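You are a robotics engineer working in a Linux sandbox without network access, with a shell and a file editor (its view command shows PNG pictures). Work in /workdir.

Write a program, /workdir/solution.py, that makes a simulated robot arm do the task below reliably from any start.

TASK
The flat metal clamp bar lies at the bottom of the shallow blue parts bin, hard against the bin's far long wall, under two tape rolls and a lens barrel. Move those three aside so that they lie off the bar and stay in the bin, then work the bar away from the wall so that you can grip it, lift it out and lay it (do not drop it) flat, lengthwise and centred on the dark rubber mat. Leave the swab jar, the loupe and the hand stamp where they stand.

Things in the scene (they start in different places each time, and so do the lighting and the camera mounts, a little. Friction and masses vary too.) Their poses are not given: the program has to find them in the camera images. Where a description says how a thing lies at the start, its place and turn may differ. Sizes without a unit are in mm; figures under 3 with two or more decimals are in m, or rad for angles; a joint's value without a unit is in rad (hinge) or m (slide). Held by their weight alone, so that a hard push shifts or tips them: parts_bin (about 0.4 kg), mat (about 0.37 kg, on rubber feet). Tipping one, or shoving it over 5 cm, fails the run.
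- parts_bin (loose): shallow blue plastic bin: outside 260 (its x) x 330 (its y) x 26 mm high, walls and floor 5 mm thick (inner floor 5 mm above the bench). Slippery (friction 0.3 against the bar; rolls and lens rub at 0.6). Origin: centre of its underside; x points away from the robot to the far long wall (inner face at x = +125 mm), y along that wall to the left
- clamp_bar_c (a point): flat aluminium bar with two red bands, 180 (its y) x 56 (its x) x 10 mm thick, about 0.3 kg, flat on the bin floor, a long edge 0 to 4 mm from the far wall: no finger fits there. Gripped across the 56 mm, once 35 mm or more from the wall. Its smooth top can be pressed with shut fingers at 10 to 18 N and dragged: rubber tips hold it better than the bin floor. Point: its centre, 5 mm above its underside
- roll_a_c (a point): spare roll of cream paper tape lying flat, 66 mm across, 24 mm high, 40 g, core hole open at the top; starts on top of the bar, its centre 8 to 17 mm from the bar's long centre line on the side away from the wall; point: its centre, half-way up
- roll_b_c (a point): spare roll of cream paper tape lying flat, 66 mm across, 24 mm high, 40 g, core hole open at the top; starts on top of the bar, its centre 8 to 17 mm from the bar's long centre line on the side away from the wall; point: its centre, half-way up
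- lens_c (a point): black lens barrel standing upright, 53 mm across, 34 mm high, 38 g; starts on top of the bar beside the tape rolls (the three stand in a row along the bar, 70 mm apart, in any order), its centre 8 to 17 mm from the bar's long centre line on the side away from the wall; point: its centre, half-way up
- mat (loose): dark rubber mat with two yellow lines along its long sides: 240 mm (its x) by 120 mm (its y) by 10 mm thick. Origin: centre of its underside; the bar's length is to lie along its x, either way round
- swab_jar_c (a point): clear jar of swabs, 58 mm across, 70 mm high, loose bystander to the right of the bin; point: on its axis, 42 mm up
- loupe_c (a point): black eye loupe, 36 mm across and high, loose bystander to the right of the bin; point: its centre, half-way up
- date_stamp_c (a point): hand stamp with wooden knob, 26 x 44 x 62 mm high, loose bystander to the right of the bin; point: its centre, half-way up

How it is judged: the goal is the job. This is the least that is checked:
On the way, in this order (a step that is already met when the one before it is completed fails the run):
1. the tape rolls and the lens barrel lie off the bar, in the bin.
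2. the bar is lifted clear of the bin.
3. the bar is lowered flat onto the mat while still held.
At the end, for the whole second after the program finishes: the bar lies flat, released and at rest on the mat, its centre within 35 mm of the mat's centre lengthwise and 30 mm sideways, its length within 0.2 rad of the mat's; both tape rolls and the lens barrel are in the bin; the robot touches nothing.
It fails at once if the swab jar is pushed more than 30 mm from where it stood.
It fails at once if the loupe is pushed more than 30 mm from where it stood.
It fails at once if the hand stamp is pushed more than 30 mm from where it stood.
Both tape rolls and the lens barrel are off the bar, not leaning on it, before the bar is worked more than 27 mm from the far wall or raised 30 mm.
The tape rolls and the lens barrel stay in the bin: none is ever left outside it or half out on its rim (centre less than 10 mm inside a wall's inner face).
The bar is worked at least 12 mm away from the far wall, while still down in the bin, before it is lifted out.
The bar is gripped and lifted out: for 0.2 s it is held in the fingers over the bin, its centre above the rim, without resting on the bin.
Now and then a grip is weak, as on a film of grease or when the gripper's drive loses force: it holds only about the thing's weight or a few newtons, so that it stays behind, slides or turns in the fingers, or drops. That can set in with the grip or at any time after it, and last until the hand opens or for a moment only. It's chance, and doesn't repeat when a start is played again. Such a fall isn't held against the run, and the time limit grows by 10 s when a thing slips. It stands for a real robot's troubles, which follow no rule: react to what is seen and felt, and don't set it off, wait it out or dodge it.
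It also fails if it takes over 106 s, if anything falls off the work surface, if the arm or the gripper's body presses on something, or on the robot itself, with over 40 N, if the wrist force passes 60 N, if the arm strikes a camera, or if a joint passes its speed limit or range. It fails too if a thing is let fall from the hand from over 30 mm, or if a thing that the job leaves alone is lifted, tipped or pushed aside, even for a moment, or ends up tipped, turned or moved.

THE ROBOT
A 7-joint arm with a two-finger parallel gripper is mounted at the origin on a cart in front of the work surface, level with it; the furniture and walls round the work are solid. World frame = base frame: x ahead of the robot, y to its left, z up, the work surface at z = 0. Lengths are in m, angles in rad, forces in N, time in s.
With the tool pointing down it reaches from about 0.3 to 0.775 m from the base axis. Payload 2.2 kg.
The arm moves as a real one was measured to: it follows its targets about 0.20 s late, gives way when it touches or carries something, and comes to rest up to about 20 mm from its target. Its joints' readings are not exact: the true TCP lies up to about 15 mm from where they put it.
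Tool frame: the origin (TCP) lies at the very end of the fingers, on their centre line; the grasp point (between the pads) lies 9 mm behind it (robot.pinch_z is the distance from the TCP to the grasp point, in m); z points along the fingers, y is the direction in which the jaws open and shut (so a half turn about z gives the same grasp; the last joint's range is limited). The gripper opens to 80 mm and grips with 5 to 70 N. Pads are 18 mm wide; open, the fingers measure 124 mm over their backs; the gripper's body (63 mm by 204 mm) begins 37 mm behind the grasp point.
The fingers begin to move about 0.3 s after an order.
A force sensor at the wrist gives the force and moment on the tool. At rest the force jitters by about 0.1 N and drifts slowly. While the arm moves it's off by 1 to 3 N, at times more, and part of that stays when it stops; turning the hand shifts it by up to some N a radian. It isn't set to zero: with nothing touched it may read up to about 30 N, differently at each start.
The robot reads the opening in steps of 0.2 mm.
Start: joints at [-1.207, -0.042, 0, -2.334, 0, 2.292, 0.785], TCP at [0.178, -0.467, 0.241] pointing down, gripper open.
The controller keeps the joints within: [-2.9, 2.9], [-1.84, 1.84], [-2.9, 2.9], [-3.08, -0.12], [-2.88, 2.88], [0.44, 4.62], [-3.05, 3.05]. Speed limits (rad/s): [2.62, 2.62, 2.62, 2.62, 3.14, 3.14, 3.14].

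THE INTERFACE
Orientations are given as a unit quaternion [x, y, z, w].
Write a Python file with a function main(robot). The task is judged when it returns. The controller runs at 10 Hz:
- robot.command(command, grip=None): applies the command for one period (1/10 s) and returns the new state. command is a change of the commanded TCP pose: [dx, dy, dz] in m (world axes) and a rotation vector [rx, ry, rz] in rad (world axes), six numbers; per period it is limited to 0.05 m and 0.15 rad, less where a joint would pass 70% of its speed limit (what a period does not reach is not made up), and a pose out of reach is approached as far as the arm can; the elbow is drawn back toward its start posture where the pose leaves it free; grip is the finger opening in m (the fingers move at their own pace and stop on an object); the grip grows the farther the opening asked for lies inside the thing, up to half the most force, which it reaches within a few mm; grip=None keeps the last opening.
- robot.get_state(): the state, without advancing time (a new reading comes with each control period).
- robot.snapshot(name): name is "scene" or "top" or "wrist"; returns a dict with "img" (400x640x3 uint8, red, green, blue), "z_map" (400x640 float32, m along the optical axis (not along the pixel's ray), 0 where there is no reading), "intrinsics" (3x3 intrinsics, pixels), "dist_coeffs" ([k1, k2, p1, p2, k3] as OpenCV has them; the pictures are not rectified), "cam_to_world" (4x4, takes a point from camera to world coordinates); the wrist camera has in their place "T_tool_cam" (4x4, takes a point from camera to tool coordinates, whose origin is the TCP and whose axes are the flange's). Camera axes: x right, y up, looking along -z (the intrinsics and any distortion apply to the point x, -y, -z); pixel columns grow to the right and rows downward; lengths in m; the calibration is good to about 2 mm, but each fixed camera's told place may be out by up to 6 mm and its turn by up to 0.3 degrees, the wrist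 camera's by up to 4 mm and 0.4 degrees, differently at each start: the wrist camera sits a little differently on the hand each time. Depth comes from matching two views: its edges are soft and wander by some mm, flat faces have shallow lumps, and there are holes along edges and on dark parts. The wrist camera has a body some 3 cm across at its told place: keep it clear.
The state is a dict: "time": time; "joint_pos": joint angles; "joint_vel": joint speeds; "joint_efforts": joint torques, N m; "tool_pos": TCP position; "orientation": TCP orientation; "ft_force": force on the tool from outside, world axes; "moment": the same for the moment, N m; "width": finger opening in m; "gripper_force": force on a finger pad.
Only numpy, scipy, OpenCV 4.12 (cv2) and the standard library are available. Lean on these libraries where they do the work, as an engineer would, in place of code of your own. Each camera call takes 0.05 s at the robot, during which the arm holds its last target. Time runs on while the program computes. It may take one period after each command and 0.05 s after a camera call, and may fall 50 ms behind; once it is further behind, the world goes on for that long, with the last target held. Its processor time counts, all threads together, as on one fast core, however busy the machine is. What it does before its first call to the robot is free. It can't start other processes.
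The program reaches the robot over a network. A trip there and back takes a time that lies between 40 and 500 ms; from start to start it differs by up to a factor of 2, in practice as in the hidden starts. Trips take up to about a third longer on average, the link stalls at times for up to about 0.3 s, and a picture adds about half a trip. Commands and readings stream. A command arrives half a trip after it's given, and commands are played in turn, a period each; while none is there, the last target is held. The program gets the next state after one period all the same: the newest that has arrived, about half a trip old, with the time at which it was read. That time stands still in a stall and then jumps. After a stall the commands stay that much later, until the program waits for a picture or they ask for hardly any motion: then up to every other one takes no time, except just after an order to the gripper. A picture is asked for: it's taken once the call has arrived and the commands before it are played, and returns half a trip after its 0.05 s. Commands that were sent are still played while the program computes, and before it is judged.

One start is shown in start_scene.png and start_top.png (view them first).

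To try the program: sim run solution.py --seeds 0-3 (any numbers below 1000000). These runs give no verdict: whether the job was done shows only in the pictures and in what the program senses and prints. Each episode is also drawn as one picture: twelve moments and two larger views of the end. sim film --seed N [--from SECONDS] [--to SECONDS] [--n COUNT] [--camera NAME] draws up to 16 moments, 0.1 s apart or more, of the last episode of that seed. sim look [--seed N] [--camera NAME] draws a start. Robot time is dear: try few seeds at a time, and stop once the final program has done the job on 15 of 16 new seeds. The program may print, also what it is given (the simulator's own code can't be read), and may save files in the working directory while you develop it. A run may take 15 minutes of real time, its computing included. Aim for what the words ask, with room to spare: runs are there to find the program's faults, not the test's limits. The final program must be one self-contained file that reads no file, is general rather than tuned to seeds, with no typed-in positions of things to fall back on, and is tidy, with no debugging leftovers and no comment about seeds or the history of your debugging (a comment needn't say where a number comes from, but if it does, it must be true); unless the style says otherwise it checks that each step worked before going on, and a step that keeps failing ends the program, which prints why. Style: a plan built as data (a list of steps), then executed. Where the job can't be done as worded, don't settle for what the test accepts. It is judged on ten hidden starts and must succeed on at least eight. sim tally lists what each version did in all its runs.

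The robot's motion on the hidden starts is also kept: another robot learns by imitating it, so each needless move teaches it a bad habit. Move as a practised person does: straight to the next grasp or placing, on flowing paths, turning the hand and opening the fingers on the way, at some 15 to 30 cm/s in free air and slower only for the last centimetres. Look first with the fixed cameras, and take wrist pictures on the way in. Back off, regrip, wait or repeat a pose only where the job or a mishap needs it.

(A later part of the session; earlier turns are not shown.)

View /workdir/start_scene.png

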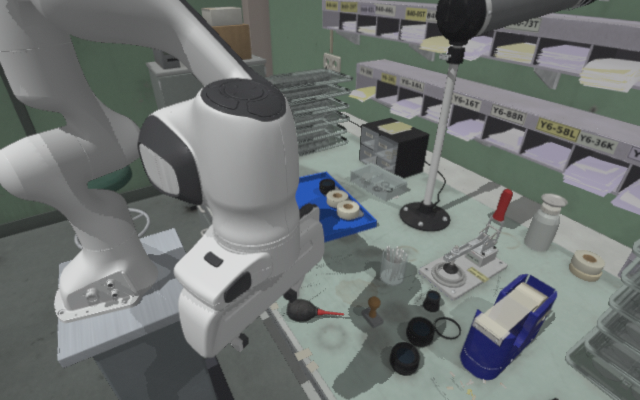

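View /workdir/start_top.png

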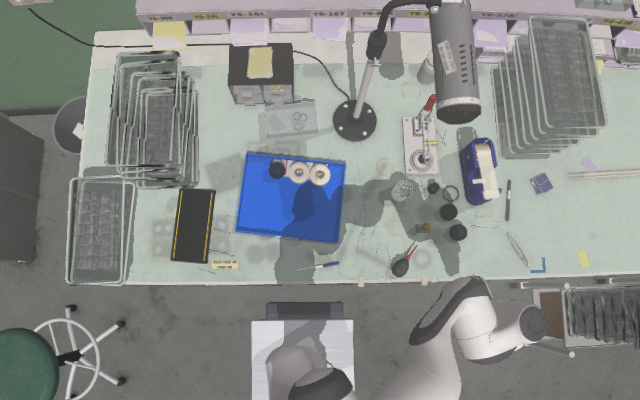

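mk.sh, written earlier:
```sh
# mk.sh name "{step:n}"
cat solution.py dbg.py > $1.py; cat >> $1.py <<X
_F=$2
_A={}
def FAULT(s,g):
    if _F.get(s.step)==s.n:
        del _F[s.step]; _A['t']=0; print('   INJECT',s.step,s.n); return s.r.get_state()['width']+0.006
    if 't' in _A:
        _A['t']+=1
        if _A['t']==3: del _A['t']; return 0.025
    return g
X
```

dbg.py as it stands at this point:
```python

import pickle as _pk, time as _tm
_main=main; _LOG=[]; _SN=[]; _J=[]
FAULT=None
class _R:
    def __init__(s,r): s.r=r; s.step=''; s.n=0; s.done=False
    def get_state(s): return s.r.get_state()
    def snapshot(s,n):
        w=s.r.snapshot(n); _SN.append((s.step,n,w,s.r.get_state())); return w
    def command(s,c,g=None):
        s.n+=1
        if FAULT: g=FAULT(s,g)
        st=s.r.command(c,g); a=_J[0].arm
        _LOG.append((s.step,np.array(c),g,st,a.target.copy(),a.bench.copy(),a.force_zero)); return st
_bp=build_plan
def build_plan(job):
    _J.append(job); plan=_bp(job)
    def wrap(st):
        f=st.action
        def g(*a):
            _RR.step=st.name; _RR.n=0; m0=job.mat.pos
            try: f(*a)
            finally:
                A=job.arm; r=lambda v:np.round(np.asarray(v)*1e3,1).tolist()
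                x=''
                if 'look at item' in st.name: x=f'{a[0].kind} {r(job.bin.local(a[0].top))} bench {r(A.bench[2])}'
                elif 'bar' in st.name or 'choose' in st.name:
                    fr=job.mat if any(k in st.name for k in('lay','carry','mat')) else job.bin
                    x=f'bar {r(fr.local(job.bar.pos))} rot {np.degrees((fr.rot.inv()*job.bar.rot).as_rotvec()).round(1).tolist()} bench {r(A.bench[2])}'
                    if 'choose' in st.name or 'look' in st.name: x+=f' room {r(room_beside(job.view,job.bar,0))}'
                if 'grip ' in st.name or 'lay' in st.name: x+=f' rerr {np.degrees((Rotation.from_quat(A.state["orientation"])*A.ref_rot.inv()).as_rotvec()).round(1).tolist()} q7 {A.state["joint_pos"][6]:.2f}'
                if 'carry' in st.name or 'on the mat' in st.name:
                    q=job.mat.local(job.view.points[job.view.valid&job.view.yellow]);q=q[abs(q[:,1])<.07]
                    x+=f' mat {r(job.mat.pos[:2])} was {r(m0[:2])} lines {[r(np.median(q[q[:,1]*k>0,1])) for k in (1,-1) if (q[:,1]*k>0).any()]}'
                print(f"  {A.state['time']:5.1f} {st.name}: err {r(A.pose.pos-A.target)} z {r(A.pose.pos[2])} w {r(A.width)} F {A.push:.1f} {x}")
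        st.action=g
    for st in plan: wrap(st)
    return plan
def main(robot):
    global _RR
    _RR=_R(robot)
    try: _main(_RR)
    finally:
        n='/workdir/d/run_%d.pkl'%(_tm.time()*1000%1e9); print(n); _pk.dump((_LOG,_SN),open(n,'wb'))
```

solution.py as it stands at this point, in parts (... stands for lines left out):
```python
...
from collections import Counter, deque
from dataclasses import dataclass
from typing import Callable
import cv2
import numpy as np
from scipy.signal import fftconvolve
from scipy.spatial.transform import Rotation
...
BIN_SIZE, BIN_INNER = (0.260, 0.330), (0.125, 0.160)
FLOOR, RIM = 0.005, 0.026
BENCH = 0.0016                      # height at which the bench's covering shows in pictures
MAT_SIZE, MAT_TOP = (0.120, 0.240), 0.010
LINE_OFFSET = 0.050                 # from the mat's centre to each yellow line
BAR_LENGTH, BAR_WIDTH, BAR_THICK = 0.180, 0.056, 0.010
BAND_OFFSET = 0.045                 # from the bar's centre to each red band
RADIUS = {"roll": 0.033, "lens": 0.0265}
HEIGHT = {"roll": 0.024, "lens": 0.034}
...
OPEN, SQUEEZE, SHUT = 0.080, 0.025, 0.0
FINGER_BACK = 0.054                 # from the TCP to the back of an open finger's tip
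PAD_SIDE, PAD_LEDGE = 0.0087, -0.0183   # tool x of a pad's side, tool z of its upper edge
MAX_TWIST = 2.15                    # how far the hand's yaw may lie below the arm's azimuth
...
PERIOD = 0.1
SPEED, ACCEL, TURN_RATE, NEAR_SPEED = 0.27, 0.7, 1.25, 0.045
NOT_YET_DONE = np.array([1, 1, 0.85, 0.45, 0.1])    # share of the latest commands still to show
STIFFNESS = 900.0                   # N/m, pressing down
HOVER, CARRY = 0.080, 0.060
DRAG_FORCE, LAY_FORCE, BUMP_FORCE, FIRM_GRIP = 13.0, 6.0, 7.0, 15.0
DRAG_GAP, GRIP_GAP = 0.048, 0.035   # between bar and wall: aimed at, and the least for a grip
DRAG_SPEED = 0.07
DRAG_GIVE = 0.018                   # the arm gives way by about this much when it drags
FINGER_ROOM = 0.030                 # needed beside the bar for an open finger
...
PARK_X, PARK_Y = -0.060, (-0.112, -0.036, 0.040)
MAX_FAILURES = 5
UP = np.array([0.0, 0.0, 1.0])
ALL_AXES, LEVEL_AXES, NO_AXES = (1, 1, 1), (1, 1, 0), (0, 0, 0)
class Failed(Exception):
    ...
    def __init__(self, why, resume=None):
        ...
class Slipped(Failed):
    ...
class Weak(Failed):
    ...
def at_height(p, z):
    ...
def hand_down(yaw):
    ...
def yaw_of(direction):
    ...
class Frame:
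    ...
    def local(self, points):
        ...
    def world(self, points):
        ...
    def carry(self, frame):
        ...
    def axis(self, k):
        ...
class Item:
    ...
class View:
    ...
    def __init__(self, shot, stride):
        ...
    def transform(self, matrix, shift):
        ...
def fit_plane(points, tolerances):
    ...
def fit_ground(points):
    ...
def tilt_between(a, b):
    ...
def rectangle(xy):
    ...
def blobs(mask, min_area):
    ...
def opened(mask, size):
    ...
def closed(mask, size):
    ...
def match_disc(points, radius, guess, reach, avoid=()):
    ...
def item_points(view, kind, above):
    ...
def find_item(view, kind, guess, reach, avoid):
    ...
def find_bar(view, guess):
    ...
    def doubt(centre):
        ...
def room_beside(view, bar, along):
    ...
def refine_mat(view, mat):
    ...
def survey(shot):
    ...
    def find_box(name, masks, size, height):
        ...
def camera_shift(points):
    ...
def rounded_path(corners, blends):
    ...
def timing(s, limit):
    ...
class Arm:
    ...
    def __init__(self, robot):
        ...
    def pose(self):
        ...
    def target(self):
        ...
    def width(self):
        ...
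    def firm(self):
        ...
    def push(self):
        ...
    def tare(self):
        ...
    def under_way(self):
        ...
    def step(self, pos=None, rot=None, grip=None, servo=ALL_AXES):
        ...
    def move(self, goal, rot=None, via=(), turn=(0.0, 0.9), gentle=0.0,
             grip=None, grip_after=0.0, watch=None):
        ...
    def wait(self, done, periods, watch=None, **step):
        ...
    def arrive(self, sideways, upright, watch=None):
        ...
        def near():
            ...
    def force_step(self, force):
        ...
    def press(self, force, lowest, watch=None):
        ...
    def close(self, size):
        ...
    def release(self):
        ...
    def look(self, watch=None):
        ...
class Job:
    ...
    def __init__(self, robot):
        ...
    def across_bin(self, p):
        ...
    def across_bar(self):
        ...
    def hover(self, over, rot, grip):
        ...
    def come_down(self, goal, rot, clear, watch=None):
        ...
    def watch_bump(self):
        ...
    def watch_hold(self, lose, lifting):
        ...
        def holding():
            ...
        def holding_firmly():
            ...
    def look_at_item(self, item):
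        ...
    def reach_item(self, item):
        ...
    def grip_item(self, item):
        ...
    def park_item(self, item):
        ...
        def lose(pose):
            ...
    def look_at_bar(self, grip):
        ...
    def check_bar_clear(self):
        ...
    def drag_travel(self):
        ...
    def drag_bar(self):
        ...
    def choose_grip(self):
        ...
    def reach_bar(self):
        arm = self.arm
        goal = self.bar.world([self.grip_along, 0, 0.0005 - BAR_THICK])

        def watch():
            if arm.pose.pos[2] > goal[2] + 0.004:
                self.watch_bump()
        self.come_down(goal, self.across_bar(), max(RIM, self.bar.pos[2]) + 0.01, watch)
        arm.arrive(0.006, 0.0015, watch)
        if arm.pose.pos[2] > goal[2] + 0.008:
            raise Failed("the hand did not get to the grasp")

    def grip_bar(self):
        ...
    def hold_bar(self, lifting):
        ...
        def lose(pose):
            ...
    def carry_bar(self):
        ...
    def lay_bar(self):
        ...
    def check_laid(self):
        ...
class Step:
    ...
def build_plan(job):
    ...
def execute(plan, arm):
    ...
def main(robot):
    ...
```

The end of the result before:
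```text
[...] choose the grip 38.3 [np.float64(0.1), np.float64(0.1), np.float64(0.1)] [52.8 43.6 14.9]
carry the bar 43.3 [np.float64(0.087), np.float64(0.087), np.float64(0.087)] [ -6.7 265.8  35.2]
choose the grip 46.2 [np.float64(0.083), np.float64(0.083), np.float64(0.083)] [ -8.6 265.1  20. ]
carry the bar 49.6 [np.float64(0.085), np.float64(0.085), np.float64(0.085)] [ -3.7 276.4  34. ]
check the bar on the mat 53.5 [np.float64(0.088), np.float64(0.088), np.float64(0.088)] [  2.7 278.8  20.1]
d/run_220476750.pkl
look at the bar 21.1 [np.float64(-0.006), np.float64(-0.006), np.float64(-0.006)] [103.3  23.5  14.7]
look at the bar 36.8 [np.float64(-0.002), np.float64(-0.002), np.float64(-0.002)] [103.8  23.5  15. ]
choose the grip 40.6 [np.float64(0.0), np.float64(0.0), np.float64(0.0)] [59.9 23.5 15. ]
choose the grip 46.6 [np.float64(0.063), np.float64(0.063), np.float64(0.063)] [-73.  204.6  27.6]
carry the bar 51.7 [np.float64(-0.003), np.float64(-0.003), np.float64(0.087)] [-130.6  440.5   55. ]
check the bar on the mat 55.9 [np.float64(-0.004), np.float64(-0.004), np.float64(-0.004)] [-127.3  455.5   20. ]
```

```bash
cd /workdir; sed -i "s/if 'grip ' in st.name or/if 'grip ' in st.name and 0 or/" dbg.py
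sh mk.sh fa "{'carry the bar':8}"; sh mk.sh fb "{'park item 2':1,'carry the bar':14}"; sh mk.sh fc "{'carry the bar':4,'lay the bar':1}"; sh mk.sh fd "{'carry the bar':10}"
(sim run fa.py --seeds 5; sim run fb.py --seeds 8; sim run fc.py --seeds 7; sim run fd.py --seeds 9) | grep -v "reach item\|is clear: err"
```

```text
seed 5: ran (56.78 s, 0.23 s of it while the program computed)
  peaks (forces smoothed over 0.04 s; joint_speed as a share of its limit): {'wrist_N': 17.07, 'joint_speed': 0.34}
  printed:
        4.1 look at item 1: err [-1.9, -2.1, -3.1] z 108.4 w 79.9 F 0.0 lens [81.5, -70.1, 48.2] bench 7.5
        6.3 grip item 1: err [1.6, -1.1, 0.7] z 33.9 w 50.3 F -0.3 
        7.9 park item 1: err [2.1, -0.5, 1.4] z 34.6 w 55.2 F -0.5 
    7.9 s, park item 1: the grip went weak
        8.8 grip item 1: err [1.7, -0.5, 0.6] z 33.8 w 50.3 F 0.0 
       11.1 park item 1: err [0.5, -0.2, 0.7] z 23.3 w 59.6 F 0.1 
       13.3 look at item 2: err [-5.9, -1.6, -0.5] z 78.7 w 79.9 F 0.0 roll [85.1, 1.4, 39.2] bench 8.4
       15.1 grip item 2: err [2.0, 0.2, 0.2] z 30.2 w 64.3 F 0.4 
       17.3 park item 2: err [1.3, 0.6, 0.7] z 18.7 w 69.9 F -0.3 
       19.5 look at item 3: err [-5.8, -3.3, -0.5] z 79.4 w 79.9 F 0.0 roll [87.3, 70.2, 39.2] bench 8.4
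       21.2 grip item 3: err [2.0, -0.1, 0.4] z 30.4 w 63.8 F -0.2 
       22.9 park item 3: err [1.8, 0.3, 1.2] z 31.2 w 67.6 F -0.2 
    22.9 s, park item 3: the grip went weak
       23.7 grip item 3: err [1.2, 0.4, -0.1] z 29.9 w 63.8 F -0.0 
       25.9 park item 3: err [-0.8, 1.2, 2.0] z 19.8 w 67.8 F -0.4 
       28.1 look at the bar: err [-5.9, -1.1, -0.6] z 79.2 w 0.5 F 0.0 bar [98.5, 1.2, 14.9] rot [0.0, 0.1, 90.4] bench 8.6 room [1.5, inf]
       31.4 drag the bar: err [49.8, -4.0, 17.7] z 13.7 w 0.5 F 13.7 bar [49.0, 1.2, 14.9] rot [0.0, 0.1, 90.4] bench 8.6
       33.0 choose the grip: err [-2.1, 0.1, -4.9] z 75.3 w 79.5 F 0.0 bar [50.2, 1.8, 15.0] rot [0.1, 0.1, 90.1] bench 8.4 room [50.0, 58.3]
       34.3 reach the bar: err [-3.5, -0.5, 1.7] z 7.1 w 79.9 F 0.0 bar [50.2, 1.8, 15.0] rot [0.1, 0.1, 90.1] bench 8.4
       35.2 grip the bar: err [1.5, -0.8, 1.3] z 6.7 w 55.5 F 0.3 bar [50.2, 1.8, 15.0] rot [0.1, 0.1, 90.1] bench 8.4
       INJECT carry the bar 8
       37.0 carry the bar: err [30.3, -68.9, -2.1] z 57.2 w 39.8 F 0.8 bar [29.4, -149.4, 26.0] rot [0.0, 0.0, 142.0] bench 8.4 mat [440.2, 232.0] was [440.2, 232.0] lines []
    37.0 s, carry the bar: it slipped from the fingers
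       40.9 choose the grip: err [-1.0, -2.0, -1.1] z 79.1 w 79.9 F 0.0 bar [-10.7, 66.3, 14.9] rot [-0.0, -0.0, -53.5] bench 7.4 room [0.2, 113.4]
    40.9 s, choose the grip: no room for a finger beside the bar
       44.7 drag the bar: err [-19.6, 5.9, 20.8] z 14.4 w 0.5 F 10.9 bar [40.9, 63.0, 14.9] rot [-0.0, -0.0, -53.5] bench 7.4
       46.3 choose the grip: err [-0.4, -3.0, -6.4] z 73.3 w 79.7 F 0.0 bar [56.0, 66.8, 15.0] rot [-0.0, 0.0, -51.8] bench 7.8 room [80.6, 60.8]
       47.6 reach the bar: err [-2.7, -1.8, 1.8] z 7.2 w 79.9 F -0.4 bar [56.0, 66.8, 15.0] rot [-0.0, 0.0, -51.8] bench 7.8
       48.4 grip the bar: err [1.6, -1.0, 1.6] z 7.0 w 55.7 F 0.9 bar [56.0, 66.8, 15.0] rot [-0.0, 0.0, -51.8] bench 7.8
       50.9 carry the bar: err [-4.4, -6.2, -4.7] z 51.4 w 55.7 F 0.0 bar [-5.9, -10.4, 59.2] rot [-0.6, 0.5, 0.4] bench 6.7 mat [439.4, 239.0] was [440.2, 232.0] lines [50.0]
       53.3 lay the bar: err [1.2, 1.1, 6.9] z 11.7 w 61.0 F 2.9 bar [0.0, 0.0, 20.0] rot [0.0, 0.0, 0.0] bench 6.7 rerr [0.1, 0.0, -0.3] q7 1.29
       55.4 check the bar on the mat: err [2.6, -2.5, -4.2] z 155.4 w 79.9 F 0.0 bar [-3.3, -1.4, 20.0] rot [-0.1, -0.0, -0.4] bench 7.1 mat [443.4, 238.7] was [439.4, 239.0] lines [49.9, -50.0]
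    The bar lies on the mat after 55.4 s.
    /workdir/d/run_220998149.pkl
seed 5 drawn, picture: /workdir/pics/film_17_5.png
1 run
seed 8: ran (56.22 s, 0.42 s of it while the program computed)
  peaks (forces smoothed over 0.04 s; joint_speed as a share of its limit): {'wrist_N': 16.92, 'joint_speed': 0.34}
  printed:
        4.6 look at item 1: err [-1.9, -2.6, -3.8] z 98.8 w 79.9 F 0.0 roll [84.5, -79.5, 39.3] bench 7.3
        6.7 grip item 1: err [1.1, 0.0, 0.6] z 30.6 w 64.5 F -0.0 
        8.9 park item 1: err [-1.1, -0.3, 1.0] z 19.3 w 68.0 F 0.1 
       11.3 look at item 2: err [-5.9, -2.2, -0.4] z 78.5 w 79.9 F 0.0 roll [86.7, -10.1, 39.3] bench 8.4
       13.2 grip item 2: err [1.7, -0.1, -0.0] z 30.0 w 64.3 F 0.1 
       INJECT park item 2 1
       14.3 park item 2: err [61.9, 15.4, 10.9] z 35.9 w 48.0 F 0.5 
    14.3 s, park item 2: it slipped from the fingers
       16.4 look at item 2: err [-6.9, -5.5, -0.8] z 159.4 w 79.9 F 0.0 roll [25.5, -13.7, 29.3] bench 8.2
       18.8 grip item 2: err [1.4, -0.6, 0.3] z 18.3 w 64.1 F 0.0 
       20.8 park item 2: err [0.9, 0.8, 0.1] z 16.1 w 79.7 F -0.1 
       23.1 look at item 3: err [-5.8, -3.1, -0.5] z 88.5 w 79.9 F 0.0 lens [87.2, 61.6, 48.4] bench 8.2
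       25.1 grip item 3: err [1.7, -0.0, 0.5] z 33.9 w 50.3 F -0.0 
       26.9 park item 3: err [1.8, 0.4, 1.0] z 34.4 w 61.7 F -0.1 
    26.9 s, park item 3: the grip went weak
       27.9 grip item 3: err [1.6, 0.4, 0.5] z 33.9 w 50.3 F -0.2 
       30.1 park item 3: err [-1.8, 0.2, 1.5] z 24.0 w 52.4 F -0.3 
       32.2 look at the bar: err [-6.0, -1.9, -0.6] z 79.0 w 0.5 F 0.0 bar [101.7, -8.0, 14.9] rot [-0.1, 0.1, -89.5] bench 8.6 room [inf, 0.9]
       35.7 drag the bar: err [49.2, 6.0, 17.6] z 13.8 w 0.5 F 13.4 bar [49.0, -8.0, 14.9] rot [-0.1, 0.1, -89.5] bench 8.6
       37.2 choose the grip: err [-1.9, 0.5, -4.6] z 75.7 w 79.7 F 0.0 bar [50.3, -4.4, 15.0] rot [-0.0, 0.1, -89.9] bench 8.4 room [49.3, 53.3]
       38.5 reach the bar: err [-3.6, -3.3, 2.1] z 7.7 w 79.9 F -0.3 bar [50.3, -4.4, 15.0] rot [-0.0, 0.1, -89.9] bench 8.4
       39.4 grip the bar: err [1.6, -1.6, 1.1] z 6.6 w 55.7 F 0.8 bar [50.3, -4.4, 15.0] rot [-0.0, 0.1, -89.9] bench 8.4
       INJECT carry the bar 14
       41.8 carry the bar: err [-16.0, -58.2, 9.2] z 64.2 w 47.5 F 0.6 bar [1.2, -60.6, 26.0] rot [0.0, 0.0, -1.0] bench 8.4 mat [423.0, 392.3] was [423.0, 392.3] lines []
    41.8 s, carry the bar: it slipped from the fingers
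       45.6 choose the grip: err [3.0, -2.2, -1.9] z 78.1 w 79.9 F 0.0 bar [-87.7, 247.6, 9.6] rot [-0.1, -0.0, -33.9] bench 7.2 room [inf, 11.2]
       47.0 reach the bar: err [-1.8, -2.1, 1.7] z 1.8 w 79.9 F -0.0 bar [-87.7, 247.6, 9.6] rot [-0.1, -0.0, -33.9] bench 7.2
       48.0 grip the bar: err [1.1, -0.1, 1.3] z 1.5 w 55.7 F 0.6 bar [-87.7, 247.6, 9.6] rot [-0.1, -0.0, -33.9] bench 7.2
       50.2 carry the bar: err [-4.4, -5.8, -7.0] z 47.5 w 55.5 F 0.0 bar [-3.4, -16.5, 54.2] rot [0.7, 2.8, 0.2] bench 7.8 mat [425.7, 401.3] was [423.0, 392.3] lines [50.0]
       53.0 lay the bar: err [1.7, 0.2, 7.1] z 12.7 w 58.2 F 4.1 bar [0.0, 0.0, 20.0] rot [0.0, 0.0, 0.0] bench 7.8 rerr [0.2, 0.6, 0.3] q7 1.92
       54.8 check the bar on the mat: err [1.9, -2.3, -3.1] z 156.7 w 79.9 F 0.0 bar [-2.1, -0.4, 20.1] rot [0.0, 0.0, -0.6] bench 8.0 mat [430.2, 399.1] was [425.7, 401.3] lines [50.0, -50.2]
    The bar lies on the mat after 54.8 s.
    /workdir/d/run_221162131.pkl
seed 8 drawn, picture: /workdir/pics/film_18_8.png
1 run
seed 7: ran (50.03 s, 0.22 s of it while the program computed)
  peaks (forces smoothed over 0.04 s; joint_speed as a share of its limit): {'wrist_N': 16.74, 'joint_speed': 0.38}
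  printed:
        3.8 look at item 1: err [-2.7, -2.5, -3.4] z 97.4 w 79.9 F 0.0 roll [87.4, -40.3, 39.1] bench 9.2
        5.7 grip item 1: err [1.2, 0.0, 1.4] z 31.4 w 64.1 F 0.5 
        7.8 park item 1: err [-0.3, -0.3, 1.2] z 20.5 w 68.3 F 0.6 
        9.8 look at item 2: err [-6.1, -1.0, -0.9] z 79.0 w 79.9 F 0.0 roll [83.2, 30.2, 39.0] bench 9.4
       11.7 grip item 2: err [1.9, -0.5, 0.6] z 30.6 w 64.1 F 0.1 
       14.0 park item 2: err [2.1, -1.0, 0.1] z 18.8 w 71.8 F -0.1 
       16.5 look at item 3: err [-6.0, -2.5, -0.8] z 88.3 w 79.9 F 0.0 lens [90.0, 101.8, 47.9] bench 9.3
       18.4 grip item 3: err [2.4, -0.3, 0.9] z 33.8 w 50.8 F 0.1 
       20.4 park item 3: err [0.0, 0.3, 0.4] z 23.3 w 55.5 F 0.2 
       22.4 look at the bar: err [-6.2, -0.7, -0.8] z 79.1 w 0.5 F 0.0 bar [97.7, 32.0, 14.7] rot [0.1, 0.2, 90.8] bench 9.4 room [3.1, inf]
       25.8 drag the bar: err [42.0, -2.4, 18.0] z 13.3 w 0.5 F 13.3 bar [49.0, 32.0, 14.7] rot [0.1, 0.2, 90.8] bench 9.4
       27.2 choose the grip: err [-2.4, 0.8, -5.4] z 75.0 w 76.0 F 0.0 bar [47.6, 34.1, 15.0] rot [0.0, 0.0, 91.4] bench 9.0 room [52.3, 54.4]
       28.4 reach the bar: err [-3.4, -1.0, 2.3] z 7.7 w 79.9 F -0.1 bar [47.6, 34.1, 15.0] rot [0.0, 0.0, 91.4] bench 9.0
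       29.2 grip the bar: err [1.8, -1.2, 1.4] z 6.8 w 55.5 F 0.4 bar [47.6, 34.1, 15.0] rot [0.0, 0.0, 91.4] bench 9.0
       INJECT carry the bar 4
       30.5 carry the bar: err [35.8, -56.2, -4.3] z 57.7 w 42.4 F 0.4 bar [96.4, -160.1, 26.0] rot [0.0, 0.0, 133.6] bench 9.0 mat [504.7, 258.6] was [504.7, 258.6] lines []
    30.5 s, carry the bar: it slipped from the fingers
       33.8 choose the grip: err [-2.3, -1.1, -1.3] z 78.2 w 79.9 F 0.0 bar [44.9, 46.3, 14.9] rot [0.0, 0.0, 95.2] bench 9.4 room [55.2, 51.1]
       35.0 reach the bar: err [-1.5, -1.7, 0.5] z 6.0 w 79.9 F -0.4 bar [44.9, 46.3, 14.9] rot [0.0, 0.0, 95.2] bench 9.4
       35.7 grip the bar: err [2.3, -0.1, 1.2] z 6.6 w 55.5 F 0.5 bar [44.9, 46.3, 14.9] rot [0.0, 0.0, 95.2] bench 9.4
       38.3 carry the bar: err [-5.0, -5.6, -6.4] z 49.1 w 55.5 F 0.0 bar [-5.2, -12.6, 58.1] rot [0.1, -0.6, 0.2] bench 8.8 mat [506.9, 266.3] was [504.7, 258.6] lines [50.0]
       INJECT lay the bar 1
       39.3 lay the bar: err [-1.2, -1.7, 2.6] z 17.9 w 42.4 F 36.7 bar [-0.8, -1.9, 26.0] rot [0.0, 0.0, -0.5] bench 8.8 rerr [-0.0, -0.1, -0.5] q7 1.69
    39.3 s, lay the bar: it slipped from the fingers
       40.8 choose the grip: err [1.9, -2.1, -3.0] z 157.5 w 79.9 F 0.0 bar [-93.8, 289.8, 20.0] rot [0.1, -0.0, -10.1] bench 8.3 room [91.1, inf]
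       42.3 reach the bar: err [-1.4, -1.8, 1.6] z 12.1 w 79.9 F -0.0 bar [-93.8, 289.8, 20.0] rot [0.1, -0.0, -10.1] bench 8.3
       43.0 grip the bar: err [2.0, 0.4, 1.8] z 12.3 w 55.7 F 0.3 bar [-93.8, 289.8, 20.0] rot [0.1, -0.0, -10.1] bench 8.3
       44.5 carry the bar: err [-1.6, -1.8, -9.5] z 45.6 w 55.5 F 0.0 bar [-0.9, -2.7, 52.7] rot [0.2, -0.7, 0.2] bench 8.2 mat [507.1, 267.2] was [506.9, 266.3] lines [50.0]
       47.1 lay the bar: err [1.4, 0.8, 5.9] z 12.5 w 61.0 F 3.6 bar [0.0, 0.0, 20.0] rot [0.0, 0.0, 0.0] bench 8.2 rerr [0.0, 0.1, -0.4] q7 1.59
       48.6 check the bar on the mat: err [2.0, -2.4, -2.9] z 157.1 w 79.9 F 0.0 bar [-3.9, 0.3, 20.0] rot [-0.0, -0.0, -0.7] bench 8.2 mat [510.8, 264.5] was [507.1, 267.2] lines [50.0, -49.5]
    The bar lies on the mat after 48.6 s.
    /workdir/d/run_221267868.pkl
seed 7 drawn, picture: /workdir/pics/film_19_7.png
1 run
seed 9: ran (43.36 s, 0.22 s of it while the program computed)
  peaks (forces smoothed over 0.04 s; joint_speed as a share of its limit): {'wrist_N': 16.65, 'joint_speed': 0.31}
  printed:
        3.7 look at item 1: err [-2.1, -2.7, -3.2] z 99.0 w 79.9 F 0.0 roll [83.3, -35.9, 39.1] bench 7.8
        5.5 grip item 1: err [-0.5, -1.1, 1.0] z 31.0 w 64.3 F 0.4 
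        7.8 park item 1: err [0.7, 0.7, 1.0] z 19.9 w 67.8 F 0.3 
        9.9 look at item 2: err [-5.8, -1.3, -0.3] z 88.4 w 79.9 F 0.0 lens [82.9, 35.8, 48.1] bench 8.2
       11.8 grip item 2: err [2.0, -1.0, 0.7] z 33.8 w 50.1 F -0.5 
       14.1 park item 2: err [-0.4, -0.8, 1.3] z 24.0 w 55.5 F 0.0 
       16.3 look at item 3: err [-5.7, -1.7, -0.2] z 79.8 w 79.9 F 0.0 roll [85.7, 107.3, 39.1] bench 8.2
       18.0 grip item 3: err [1.9, -0.8, 0.7] z 30.7 w 63.4 F 0.2 
       20.2 park item 3: err [0.5, 0.5, 2.4] z 21.0 w 66.2 F 0.1 
       22.2 look at the bar: err [-5.8, -5.3, -0.7] z 78.8 w 0.5 F 0.0 bar [99.6, 37.1, 14.9] rot [-0.1, 0.0, -89.3] bench 8.7 room [99.2, 1.8]
       25.5 drag the bar: err [44.9, 6.3, 16.6] z 13.1 w 0.5 F 13.8 bar [49.0, 37.1, 14.9] rot [-0.1, 0.0, -89.3] bench 8.7
       27.0 choose the grip: err [-1.5, -0.3, -6.4] z 75.1 w 79.5 F 0.0 bar [47.7, 40.0, 14.9] rot [-0.1, 0.0, -88.9] bench 7.1 room [47.3, 52.6]
       28.2 reach the bar: err [-2.9, -2.6, 2.1] z 7.5 w 79.9 F -0.2 bar [47.7, 40.0, 14.9] rot [-0.1, 0.0, -88.9] bench 7.1
       29.0 grip the bar: err [1.8, -2.3, 2.2] z 7.7 w 55.5 F -0.0 bar [47.7, 40.0, 14.9] rot [-0.1, 0.0, -88.9] bench 7.1
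       INJECT carry the bar 10
       30.9 carry the bar: err [13.3, -76.3, 3.3] z 60.0 w 39.8 F 0.3 bar [-4.5, -107.4, 26.0] rot [0.0, 0.0, -17.1] bench 7.1 mat [454.7, 314.7] was [454.7, 314.7] lines []
    30.9 s, carry the bar: it slipped from the fingers
       34.2 choose the grip: err [-1.6, -3.0, -1.5] z 79.5 w 79.9 F 0.0 bar [24.4, 147.8, 32.3] rot [12.3, 4.7, -39.9] bench 7.5 room [inf, inf]
       35.3 reach the bar: err [-2.6, -1.3, 1.4] z 24.4 w 79.9 F 0.1 bar [24.4, 147.8, 32.3] rot [12.3, 4.7, -39.9] bench 7.5
       36.1 grip the bar: err [1.4, 0.0, 1.7] z 24.7 w 55.5 F -0.2 bar [24.4, 147.8, 32.3] rot [12.3, 4.7, -39.9] bench 7.5
       38.3 carry the bar: err [-1.0, -3.8, -5.0] z 49.5 w 55.5 F 0.0 bar [-1.7, -10.5, 56.6] rot [0.1, -0.5, -1.0] bench 8.1 mat [452.6, 323.9] was [454.7, 314.7] lines [50.0]
       40.3 lay the bar: err [1.1, 0.4, 4.0] z 12.3 w 59.6 F 2.5 bar [0.0, 0.0, 20.0] rot [0.0, 0.0, 0.0] bench 8.1 rerr [0.1, 0.1, -0.5] q7 1.25
       42.0 check the bar on the mat: err [1.6, -2.6, -3.2] z 156.4 w 79.9 F 0.0 bar [-4.8, -2.4, 20.0] rot [-0.0, -0.0, -0.6] bench 8.5 mat [458.8, 324.4] was [452.6, 323.9] lines [50.0, -49.6]
    The bar lies on the mat after 42.0 s.
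    /workdir/d/run_221359852.pkl
seed 9 drawn, picture: /workdir/pics/film_20_9.png
1 run
```

```bash
cd /workdir; sed -i 's/0.0005 - BAR_THICK\])/-BAR_THICK])/' solution.py; cat > clr.py <<'E'
import numpy as np,pickle,sys,glob,cv2
from solution import *
from scipy.spatial import cKDTree
for f in sorted(glob.glob('d/run_*')):
    L,S=pickle.load(open(f,'rb'));b,m,it=survey(S[0][2]);v=View(S[0][2],1);T=S[0][2]['cam_to_world'];v.transform(T[:3,:3],T[:3,3])
    P=v.points[v.valid];P=P[(P[:,2]>.03)&(P[:,0]>.3)&(P[:,0]<1)&(abs(P[:,1])<.7)&~(abs(b.local(P)[:,:2])<[.14,.175]).all(1)]
    P=P[~((P[:,0]<.36)&(P[:,1]<-.1))]
    post=np.array([[.785,-.175,z] for z in np.arange(0,.5,.002)])
    best={}
    for n,c,g,s,t,be,f0 in L[::2]:
        F=Frame(s['tool_pos']-be,Rotation.from_quat(s['orientation']))
        for nm,Q,r in(('seen',P,0),('post',post,.012)):
            q=F.local(Q)
            for part,cen,h in(('hand',[0,0,-.085],[.032,.102,.04]),('cam',[.066,-.023,-.093],[.018,.018,.018]),('wrist',[0,0,-.25],[.055,.055,.12])):
                d=np.sort(np.linalg.norm(np.maximum(abs(q-cen)-h,0),axis=1))[3]-r
                if d<best.get(nm,(9,))[0]:best[nm]=(round(d,3),part,n)
    print(f[-13:],b.pos[:2].round(2),m.pos[:2].round(2),best)
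L,S=pickle.load(open('d/run_221359852.pkl','rb'))
t=np.array([l[3]['time'] for l in L]);p=np.array([l[3]['tool_pos']-l[5] for l in L]);k=np.r_[True,np.diff(t)>.02];t,p=t[k],p[k]
sp=np.linalg.norm(np.diff(p,axis=0),axis=1)/np.diff(t)
im=np.full((900,1600,3),255,np.uint8)
cv2.polylines(im,[np.c_[t[1:]*37,350-sp*1000].astype(np.int32)],False,(200,0,0));cv2.polylines(im,[np.c_[t*37,350-p[:,2]*1000].astype(np.int32)],False,(0,0,200))
cv2.polylines(im,[np.c_[(p[:,0]-.3)*3000,880-p[:,2]*3000].astype(np.int32)],False,(0,100,0));cv2.imwrite('d/a.png',im)
E
python clr.py; sed -n '/^class Job/,$p' solution.py
```

View /workdir/d/a.png

```text
219307229.pkl [0.54 0.03] [0.41 0.32] {'seen': (np.float64(0.017), 'hand', 'drag the bar'), 'post': (np.float64(0.104), 'hand', 'grip item 1')}
219591620.pkl [0.49 0.03] [0.39 0.35] {'seen': (np.float64(0.022), 'hand', 'choose the grip'), 'post': (np.float64(0.13), 'hand', 'park item 1')}
219594447.pkl [ 0.5  -0.09] [0.5  0.23] {'seen': (np.float64(0.045), 'wrist', 'look at item 1'), 'post': (np.float64(0.078), 'hand', 'grip item 1')}
219638275.pkl [ 0.56 -0.01] [0.44 0.34] {'seen': (np.float64(0.01), 'hand', 'drag the bar'), 'post': (np.float64(0.056), 'hand', 'grip item 1')}
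219939835.pkl [ 0.5  -0.09] [0.5  0.23] {'seen': (np.float64(0.041), 'cam', 'check the bar on the mat'), 'post': (np.float64(0.08), 'hand', 'park item 1')}
219956508.pkl [ 0.55 -0.1 ] [0.41 0.33] {'seen': (np.float64(0.012), 'wrist', 'look at item 1'), 'post': (np.float64(0.021), 'hand', 'drag the bar')}
219957695.pkl [0.49 0.03] [0.39 0.35] {'seen': (np.float64(0.053), 'hand', 'drag the bar'), 'post': (np.float64(0.13), 'hand', 'park item 1')}
220244539.pkl [ 0.52 -0.03] [0.43 0.24] {'seen': (np.float64(0.038), 'hand', 'drag the bar'), 'post': (np.float64(0.077), 'hand', 'park item 1')}
220476750.pkl [ 0.5 -0.1] [0.44 0.37] {'seen': (np.float64(0.014), 'cam', 'check the bar on the mat'), 'post': (np.float64(0.08), 'hand', 'drag the bar')}
220620670.pkl [ 0.56 -0.03] [0.5  0.27] {'seen': (np.float64(0.001), 'hand', 'choose the grip'), 'post': (np.float64(0.046), 'hand', 'grip item 1')}
220998149.pkl [ 0.52 -0.03] [0.43 0.24] {'seen': (np.float64(0.038), 'hand', 'drag the bar'), 'post': (np.float64(0.076), 'hand', 'park item 1')}
221162131.pkl [0.53 0.03] [0.42 0.39] {'seen': (np.float64(0.018), 'hand', 'drag the bar'), 'post': (np.float64(0.104), 'cam', 'park item 1')}
221267868.pkl [ 0.56 -0.03] [0.5  0.27] {'seen': (np.float64(0.0), 'hand', 'choose the grip'), 'post': (np.float64(0.046), 'hand', 'park item 1')}
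221359852.pkl [ 0.49 -0.01] [0.46 0.32] {'seen': (np.float64(0.032), 'cam', 'check the bar on the mat'), 'post': (np.float64(0.136), 'hand', 'reach item 1')}
class Job:
    """What is known of the scene, and the actions that the plan's steps call."""

    def __init__(self, robot):
        self.bin, self.mat, self.items = survey(robot.snapshot("top"))
        self.arm = Arm(robot)
        self.aligned = False        # whether the layout has been moved into the arm's own frame
        self.wide_look = False      # whether the next look is taken from higher up
        self.view = None
        row = np.mean([self.bin.local(item.top)[1] for item in self.items])
        self.bar = Frame(
            self.bin.world([BIN_INNER[0] - BAR_WIDTH / 2 - 0.002, row, FLOOR + BAR_THICK]),
            self.bin.rot * Rotation.from_euler("z", np.pi / 2))
        self.grip_along = 0.0
        for item, y in zip(self.items, PARK_Y):
            item.park = np.array([PARK_X, y, FLOOR])

    def across_bin(self, p):
        """The hand pointing down at p, its jaws across the bin."""
        return hand_down(max(yaw_of(-self.bin.axis(1)), yaw_of(p) - MAX_TWIST))

    def across_bar(self):
        """The hand square to the bar's face, its jaws across the bar."""
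        along, normal = self.bar.axis(0), self.bar.axis(2)
        lowest = yaw_of(self.bar.pos) - MAX_TWIST
        down = hand_down((yaw_of(along) - lowest) % np.pi + lowest)
        return down if normal[2] > np.cos(0.03) else tilt_between(UP, normal) * down

    def hover(self, over, rot, grip):
        """Rise out of where the hand is, arc to above the point and look."""
        arm = self.arm
        goal = at_height(over, max(HOVER, over[2] + 0.04) + (0.08 if self.wide_look else 0))
        start = arm.target
        distance = np.linalg.norm((goal - start)[:2])
        if not self.aligned:
            goal[2] += 0.03
            arm.move(goal, rot, [(at_height(goal, start[2] - 0.05), 0.25)], grip=grip)
        elif distance > 0.03 and start[2] < goal[2] - 0.01:
            arm.move(goal, rot, [(at_height(start, goal[2] + 0.005), 0.035)], turn=(0.2, 1),
                     grip=grip, grip_after=0.04 if grip == SHUT else 0)
        else:
            arm.move(goal, rot, turn=(0.3, 1), grip=grip, grip_after=0.012 if arm.width < 0.01 else 0)
        if arm.width < grip - 0.01:
            arm.wait(lambda: arm.width > grip - 0.03, 10)
        self.view = arm.look()
        self.wide_look = False

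    def come_down(self, goal, rot, clear, watch=None):
        """Line up above the goal, then go straight down from the height `clear`."""
        arm = self.arm
        normal = -rot.apply(UP)
        height = max((arm.target - goal) @ normal, 0.002)
        straight = min(clear - goal[2], 0.7 * height)
        blend = (height - straight) / 2
        arm.move(goal, rot, [(goal + normal * (straight + blend), blend)], turn=(0, 0.6),
                 gentle=0.012, watch=watch)

    def watch_bump(self):
        if self.arm.push > BUMP_FORCE:
            raise Failed("a finger came down on something")

    def watch_hold(self, lose, lifting):
        """A check that the thing now in the fingers stays there; `lose` notes where it fell.

        If the grip weakens as the thing is being lifted, it is put back to be gripped afresh.
        """
        arm, held = self.arm, self.arm.width
        start, rot = arm.target, arm.level * arm.ref_rot

        def holding():
            if arm.width < held - 0.008:
                lose(arm.pose)
                self.wide_look = True
                raise Slipped("it slipped from the fingers")

        def holding_firmly():
            holding()
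            if not arm.firm and np.hypot(*(arm.target - start)[:2]) < 0.02:
                arm.move(start, rot, gentle=0.005, watch=holding)
                arm.arrive(0.006, 0.002, holding)
                arm.release()
                raise Weak("the grip went weak")
        return holding_firmly if lifting else holding

    # The rolls and the lens

    def look_at_item(self, item):
        reach = 0.1 if self.wide_look and self.aligned else 0.05
        self.hover(item.top, self.across_bin(item.top), OPEN)
        others = [o.top for o in self.items if o is not item and o.kind == item.kind]
        try:
            top = find_item(self.view, item.kind, item.top, reach, others)
        except Failed:
            self.wide_look = True
            raise
        if not self.aligned:
            shift = at_height(top - item.top, 0)
            for frame in (self.bin, self.mat, self.bar):
                frame.pos = frame.pos + shift
            for other in self.items:
                other.top = other.top + shift
            self.aligned = True
        item.top = top
        x, y, _ = self.bin.local(top) - item.park
        item.parked = x < 0.008 and abs(y) < 0.008

    def reach_item(self, item):
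        over_wall = abs(self.bin.local(item.top)[0]) + FINGER_BACK + 0.008 > BIN_INNER[0]
        lowest = RIM + 0.004 if over_wall else FLOOR + BAR_THICK + 0.003
        goal = at_height(item.top, max(item.top[2] - 0.015, lowest))
        self.come_down(goal, self.across_bin(goal), item.top[2] + 0.012, self.watch_bump)
        if not self.arm.arrive(0.004, 0.002, self.watch_bump):
            raise Failed("the hand did not get to the grasp")

    def grip_item(self, item):
        self.arm.close(2 * RADIUS[item.kind])

    def park_item(self, item):
        arm = self.arm
        start = arm.target
        below_top = item.top[2] - arm.pose.pos[2]
        place = self.bin.world(item.park) + UP * HEIGHT[item.kind]
        goal = place - UP * (below_top + 0.002)
        away = at_height(goal - start, 0)
        high = max(start[2], goal[2]) + 0.020

        def lose(pose):
            item.top = at_height(pose.pos, item.top[2])
        watch = self.watch_hold(lose, lifting=True)
        arm.move(goal, self.across_bin(goal), [(at_height(start + 0.04 * away, high), 0.012),
                                               (at_height(goal, high - 0.004), 0.02)],
                 turn=(0.2, 0.8), gentle=0.008, watch=watch)
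        arm.tare()
        arm.wait(lambda: arm.pose.pos[2] < goal[2] + 0.0045 or arm.push > 4, 10, watch)
        item.top, item.parked = place, True
        arm.release()

    # The bar

    def look_at_bar(self, grip):
        try:
            for _ in range(2):      # a bar seen at the picture's edge gets a look from right above
                guess = self.bar.pos
                self.hover(guess, self.across_bar(), grip)
                self.bar = find_bar(self.view, guess)
                if np.hypot(*(self.bar.pos - guess)[:2]) < 0.04:
                    return
        except Failed:
            red = self.view.points[self.view.red & self.view.valid]
            red = red[np.linalg.norm(red - self.bar.pos, axis=1) < 0.2]
            guess = np.median(red, axis=0) if len(red) > 15 else (self.bin.pos + self.mat.pos) / 2
            self.bar = Frame(at_height(guess, RIM), self.bar.rot)
            self.wide_look = True
            raise

    def check_bar_clear(self):
        """No roll or lens may be left on the bar or in the way of the drag."""
        for kind in RADIUS:
            points = item_points(self.view, kind, RIM - 0.002)
            local = self.bar.local(points)
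            in_way = points[(np.abs(local[:, 0]) < BAR_LENGTH / 2 + 0.005)
                            & (np.abs(local[:, 1]) < BAR_WIDTH / 2 + DRAG_GAP)
                            & (np.abs(self.bin.local(points)[:, :2]) < np.subtract(BIN_INNER, 0.005)).all(1)]
            if len(in_way) > 400:
                seen = np.median(in_way, axis=0)
                k = min((k for k, item in enumerate(self.items) if item.kind == kind),
                        key=lambda k: abs(self.bin.local(seen)[1] - self.items[k].park[1]))
                self.items[k].top, self.items[k].parked = seen, False
                raise Failed(f"a {kind} is still at the bar", resume=f"look at item {k + 1}")

    def drag_travel(self):
        """To where the bar has room in the bin; failing that, sideways to its freer side."""
        bar = self.bar
        here = self.bin.local(bar.pos)[:2]
        if (np.abs(here) < BIN_INNER).all():
            turn = (self.bin.rot.inv() * bar.rot).as_matrix()[:2, :2]
            free = np.subtract(BIN_INNER, 0.008) - np.abs(turn) @ [BAR_LENGTH / 2, BAR_WIDTH / 2]
            free = np.minimum(free, np.subtract(BIN_INNER, DRAG_GAP + BAR_WIDTH / 2))
            there = np.array([free[0], np.clip(here[1], -free[1], free[1])])
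            if np.linalg.norm(there - here) > 0.008:
                return self.bin.rot.apply([*(there - here), 0])
        gaps = room_beside(self.view, bar, 0.0)
        distance = np.clip(min(DRAG_GAP, gaps.mean()) - gaps.min(), 0.008, DRAG_GAP)
        return at_height(bar.axis(1), 0) * distance * (1 if gaps[0] < gaps[1] else -1)

    def drag_bar(self):
        """Press on the bar's middle with shut fingers and pull it along at a steady force."""
        arm, bar = self.arm, self.bar
        travel = self.drag_travel()
        distance = np.linalg.norm(travel)
        if arm.width > 0.03 and not arm.wait(lambda: arm.width < 0.03, 15, grip=SHUT):
            raise Failed("the fingers do not shut")
        self.come_down(bar.pos + UP * 0.002, self.across_bar(), bar.pos[2] + 0.03)
        arm.press(DRAG_FORCE, bar.pos[2] - 0.006)
        pulls = timing(np.linspace(0, distance + DRAG_GIVE, 50), np.full(50, DRAG_SPEED))
        for pull in np.diff(pulls, prepend=0):
            arm.step(arm.target + travel * pull / distance + UP * arm.force_step(DRAG_FORCE), servo=NO_AXES)
        arm.step(servo=NO_AXES)
        bar.pos = bar.pos + travel

    def choose_grip(self):
        """The place nearest the bar's middle with room for both fingers."""
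        self.look_at_bar(OPEN)
        x, y, z = self.bin.local(self.bar.pos)
        on_floor = abs(x) < BIN_INNER[0] and abs(y) < BIN_INNER[1] and z < FLOOR + BAR_THICK + 0.003
        if on_floor and BIN_INNER[0] - x - BAR_WIDTH / 2 < GRIP_GAP:
            raise Failed("the bar is too near the wall", resume="drag the bar")
        for along in (0.0, 0.015, -0.015, 0.03, -0.03, 0.045, -0.045)[:3 if on_floor else None]:
            if room_beside(self.view, self.bar, along).min() >= FINGER_ROOM:
                self.grip_along = along
                return
        raise Failed("no room for a finger beside the bar", resume="drag the bar")

    def reach_bar(self):
        arm = self.arm
        goal = self.bar.world([self.grip_along, 0, -BAR_THICK])

        def watch():
            if arm.pose.pos[2] > goal[2] + 0.004:
                self.watch_bump()
        self.come_down(goal, self.across_bar(), max(RIM, self.bar.pos[2]) + 0.01, watch)
        arm.arrive(0.006, 0.0015, watch)
        if arm.pose.pos[2] > goal[2] + 0.008:
            raise Failed("the hand did not get to the grasp")

    def grip_bar(self):
        self.arm.close(BAR_WIDTH)

    def hold_bar(self, lifting):
        """Note how the bar lies in the hand, and return the check that it stays there."""
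        grasp = self.arm.pose
        in_hand = Frame(grasp.local(self.bar.pos), grasp.rot.inv() * self.bar.rot)

        def lose(pose):
            bar = pose.carry(in_hand)
            self.bar = Frame(at_height(bar.pos, RIM), Rotation.from_euler("z", yaw_of(bar.axis(0))))
        return in_hand, self.watch_hold(lose, lifting)

    def carry_bar(self):
        arm, mat = self.arm, self.mat
        in_hand, watch = self.hold_bar(lifting=True)
        rot = hand_down(yaw_of(mat.axis(0)))
        start = arm.target
        high = max(CARRY, start[2] + 0.045)
        goal = at_height(mat.pos - rot.apply(in_hand.pos), CARRY - 0.005)
        sideways = mat.local(start)[1]
        via = [(at_height(start, high + 0.005), 0.03)]
        if abs(sideways) > 0.1:     # come in from the mat's side, clear of what stands behind it
            via.append((at_height(goal + 0.45 * sideways * mat.axis(1), high + 0.003), 0.2))
        lift = (high - start[2]) / (high - start[2] + np.linalg.norm((goal - start)[:2]))
        arm.move(goal, rot, via, turn=(min(0.8 * lift, 0.6), 0.85), watch=watch)
        try:
            self.view = arm.look(watch)
            self.mat = refine_mat(self.view, mat)
            self.bar = find_bar(self.view, arm.pose.world(in_hand.pos))
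        except (Slipped, Weak):
            raise
        except Failed as failure:   # the hand must not open up here
            print(f"{failure}; taking the bar to lie in the hand as it was gripped")
            self.bar = arm.pose.carry(in_hand)

    def lay_bar(self):
        arm, mat, bar = self.arm, self.mat, self.bar
        in_hand, watch = self.hold_bar(lifting=False)
        flat = tilt_between(bar.axis(2), UP)
        skew = (yaw_of(mat.axis(0)) - yaw_of(flat.apply(bar.axis(0))) + np.pi / 2) % np.pi - np.pi / 2
        rot = Rotation.from_euler("z", skew) * flat * arm.pose.rot
        resting = at_height(mat.pos, MAT_TOP + BAR_THICK)
        goal = resting - rot.apply(in_hand.pos)
        self.come_down(goal + UP * 0.001, rot, goal[2] + 0.012, watch)
        arm.press(LAY_FORCE, goal[2] - 0.008, watch)
        arm.step(servo=NO_AXES)
        watch()
        height = arm.pose.pos[2] - goal[2]
        arm.release()
        self.bar = Frame(resting, mat.rot)
        if height > 0.006:
            raise Failed("the bar touched down before it was flat")

    def check_laid(self):
        self.wide_look = True
        self.look_at_bar(OPEN)
        self.mat = refine_mat(self.view, self.mat)
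        x, y, z = self.mat.local(self.bar.pos)
        aligned = abs(self.bar.axis(0) @ self.mat.axis(0)) > np.cos(0.1)
        flat = self.bar.axis(2)[2] > np.cos(0.05) and abs(z - MAT_TOP - BAR_THICK) < 0.004
        if not (abs(x) < 0.018 and abs(y) < 0.015 and aligned and flat):
            raise Failed("the bar does not lie flat and centred on the mat")


@dataclass
class Step:
    name: str
    action: Callable
    args: tuple = ()
    on_failure: str = None          # the step to go back to; by default this one again
    on_weak: str = None             # the step to go back to when the grip felt weak
    skip: Callable = None           # given the same arguments, whether there is nothing to do


def build_plan(job):
    plan = []
    for k, item in enumerate(job.items, 1):
        look, grip = f"look at item {k}", f"grip item {k}"
        plan += [Step(name, action, (item,), look, grip, skip=lambda item: item.parked)
                 for name, action in ((look, job.look_at_item), (f"reach item {k}", job.reach_item),
                                      (grip, job.grip_item), (f"park item {k}", job.park_item))]
    choose, grip = "choose the grip", "grip the bar"
    return plan + [
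        Step("look at the bar", job.look_at_bar, (SHUT,)),
        Step("check that the bar is clear", job.check_bar_clear),
        Step("drag the bar", job.drag_bar, on_failure=choose),
        Step(choose, job.choose_grip),
        Step("reach the bar", job.reach_bar, on_failure=choose),
        Step(grip, job.grip_bar, on_failure=choose, on_weak=grip),
        Step("carry the bar", job.carry_bar, on_failure=choose, on_weak=grip),
        Step("lay the bar", job.lay_bar, on_failure=choose),
        Step("check the bar on the mat", job.check_laid, on_failure=choose),
    ]


def execute(plan, arm):
    names = [step.name for step in plan]
    failures = Counter()
    k = 0
    while k < len(plan):
        step = plan[k]
        try:
            if not (step.skip and step.skip(*step.args)):
                step.action(*step.args)
            k += 1
        except Failed as failure:
            print(f"{arm.state['time']:.1f} s, {step.name}: {failure}")
            failures[step.name] += 1
            if failures[step.name] >= MAX_FAILURES:
                print(f"Giving up: '{step.name}' failed {MAX_FAILURES} times.")
                return
            usual = step.on_weak if isinstance(failure, Weak) else step.on_failure
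            k = names.index(failure.resume or usual or step.name)
    print(f"The bar lies on the mat after {arm.state['time']:.1f} s.")


def main(robot):
    for _ in range(MAX_FAILURES):
        try:
            job = Job(robot)
        except Failed as failure:
            print(f"Survey: {failure}")
        else:
            execute(build_plan(job), job.arm)
            return
    print("Giving up: the scene could not be made out.")
```

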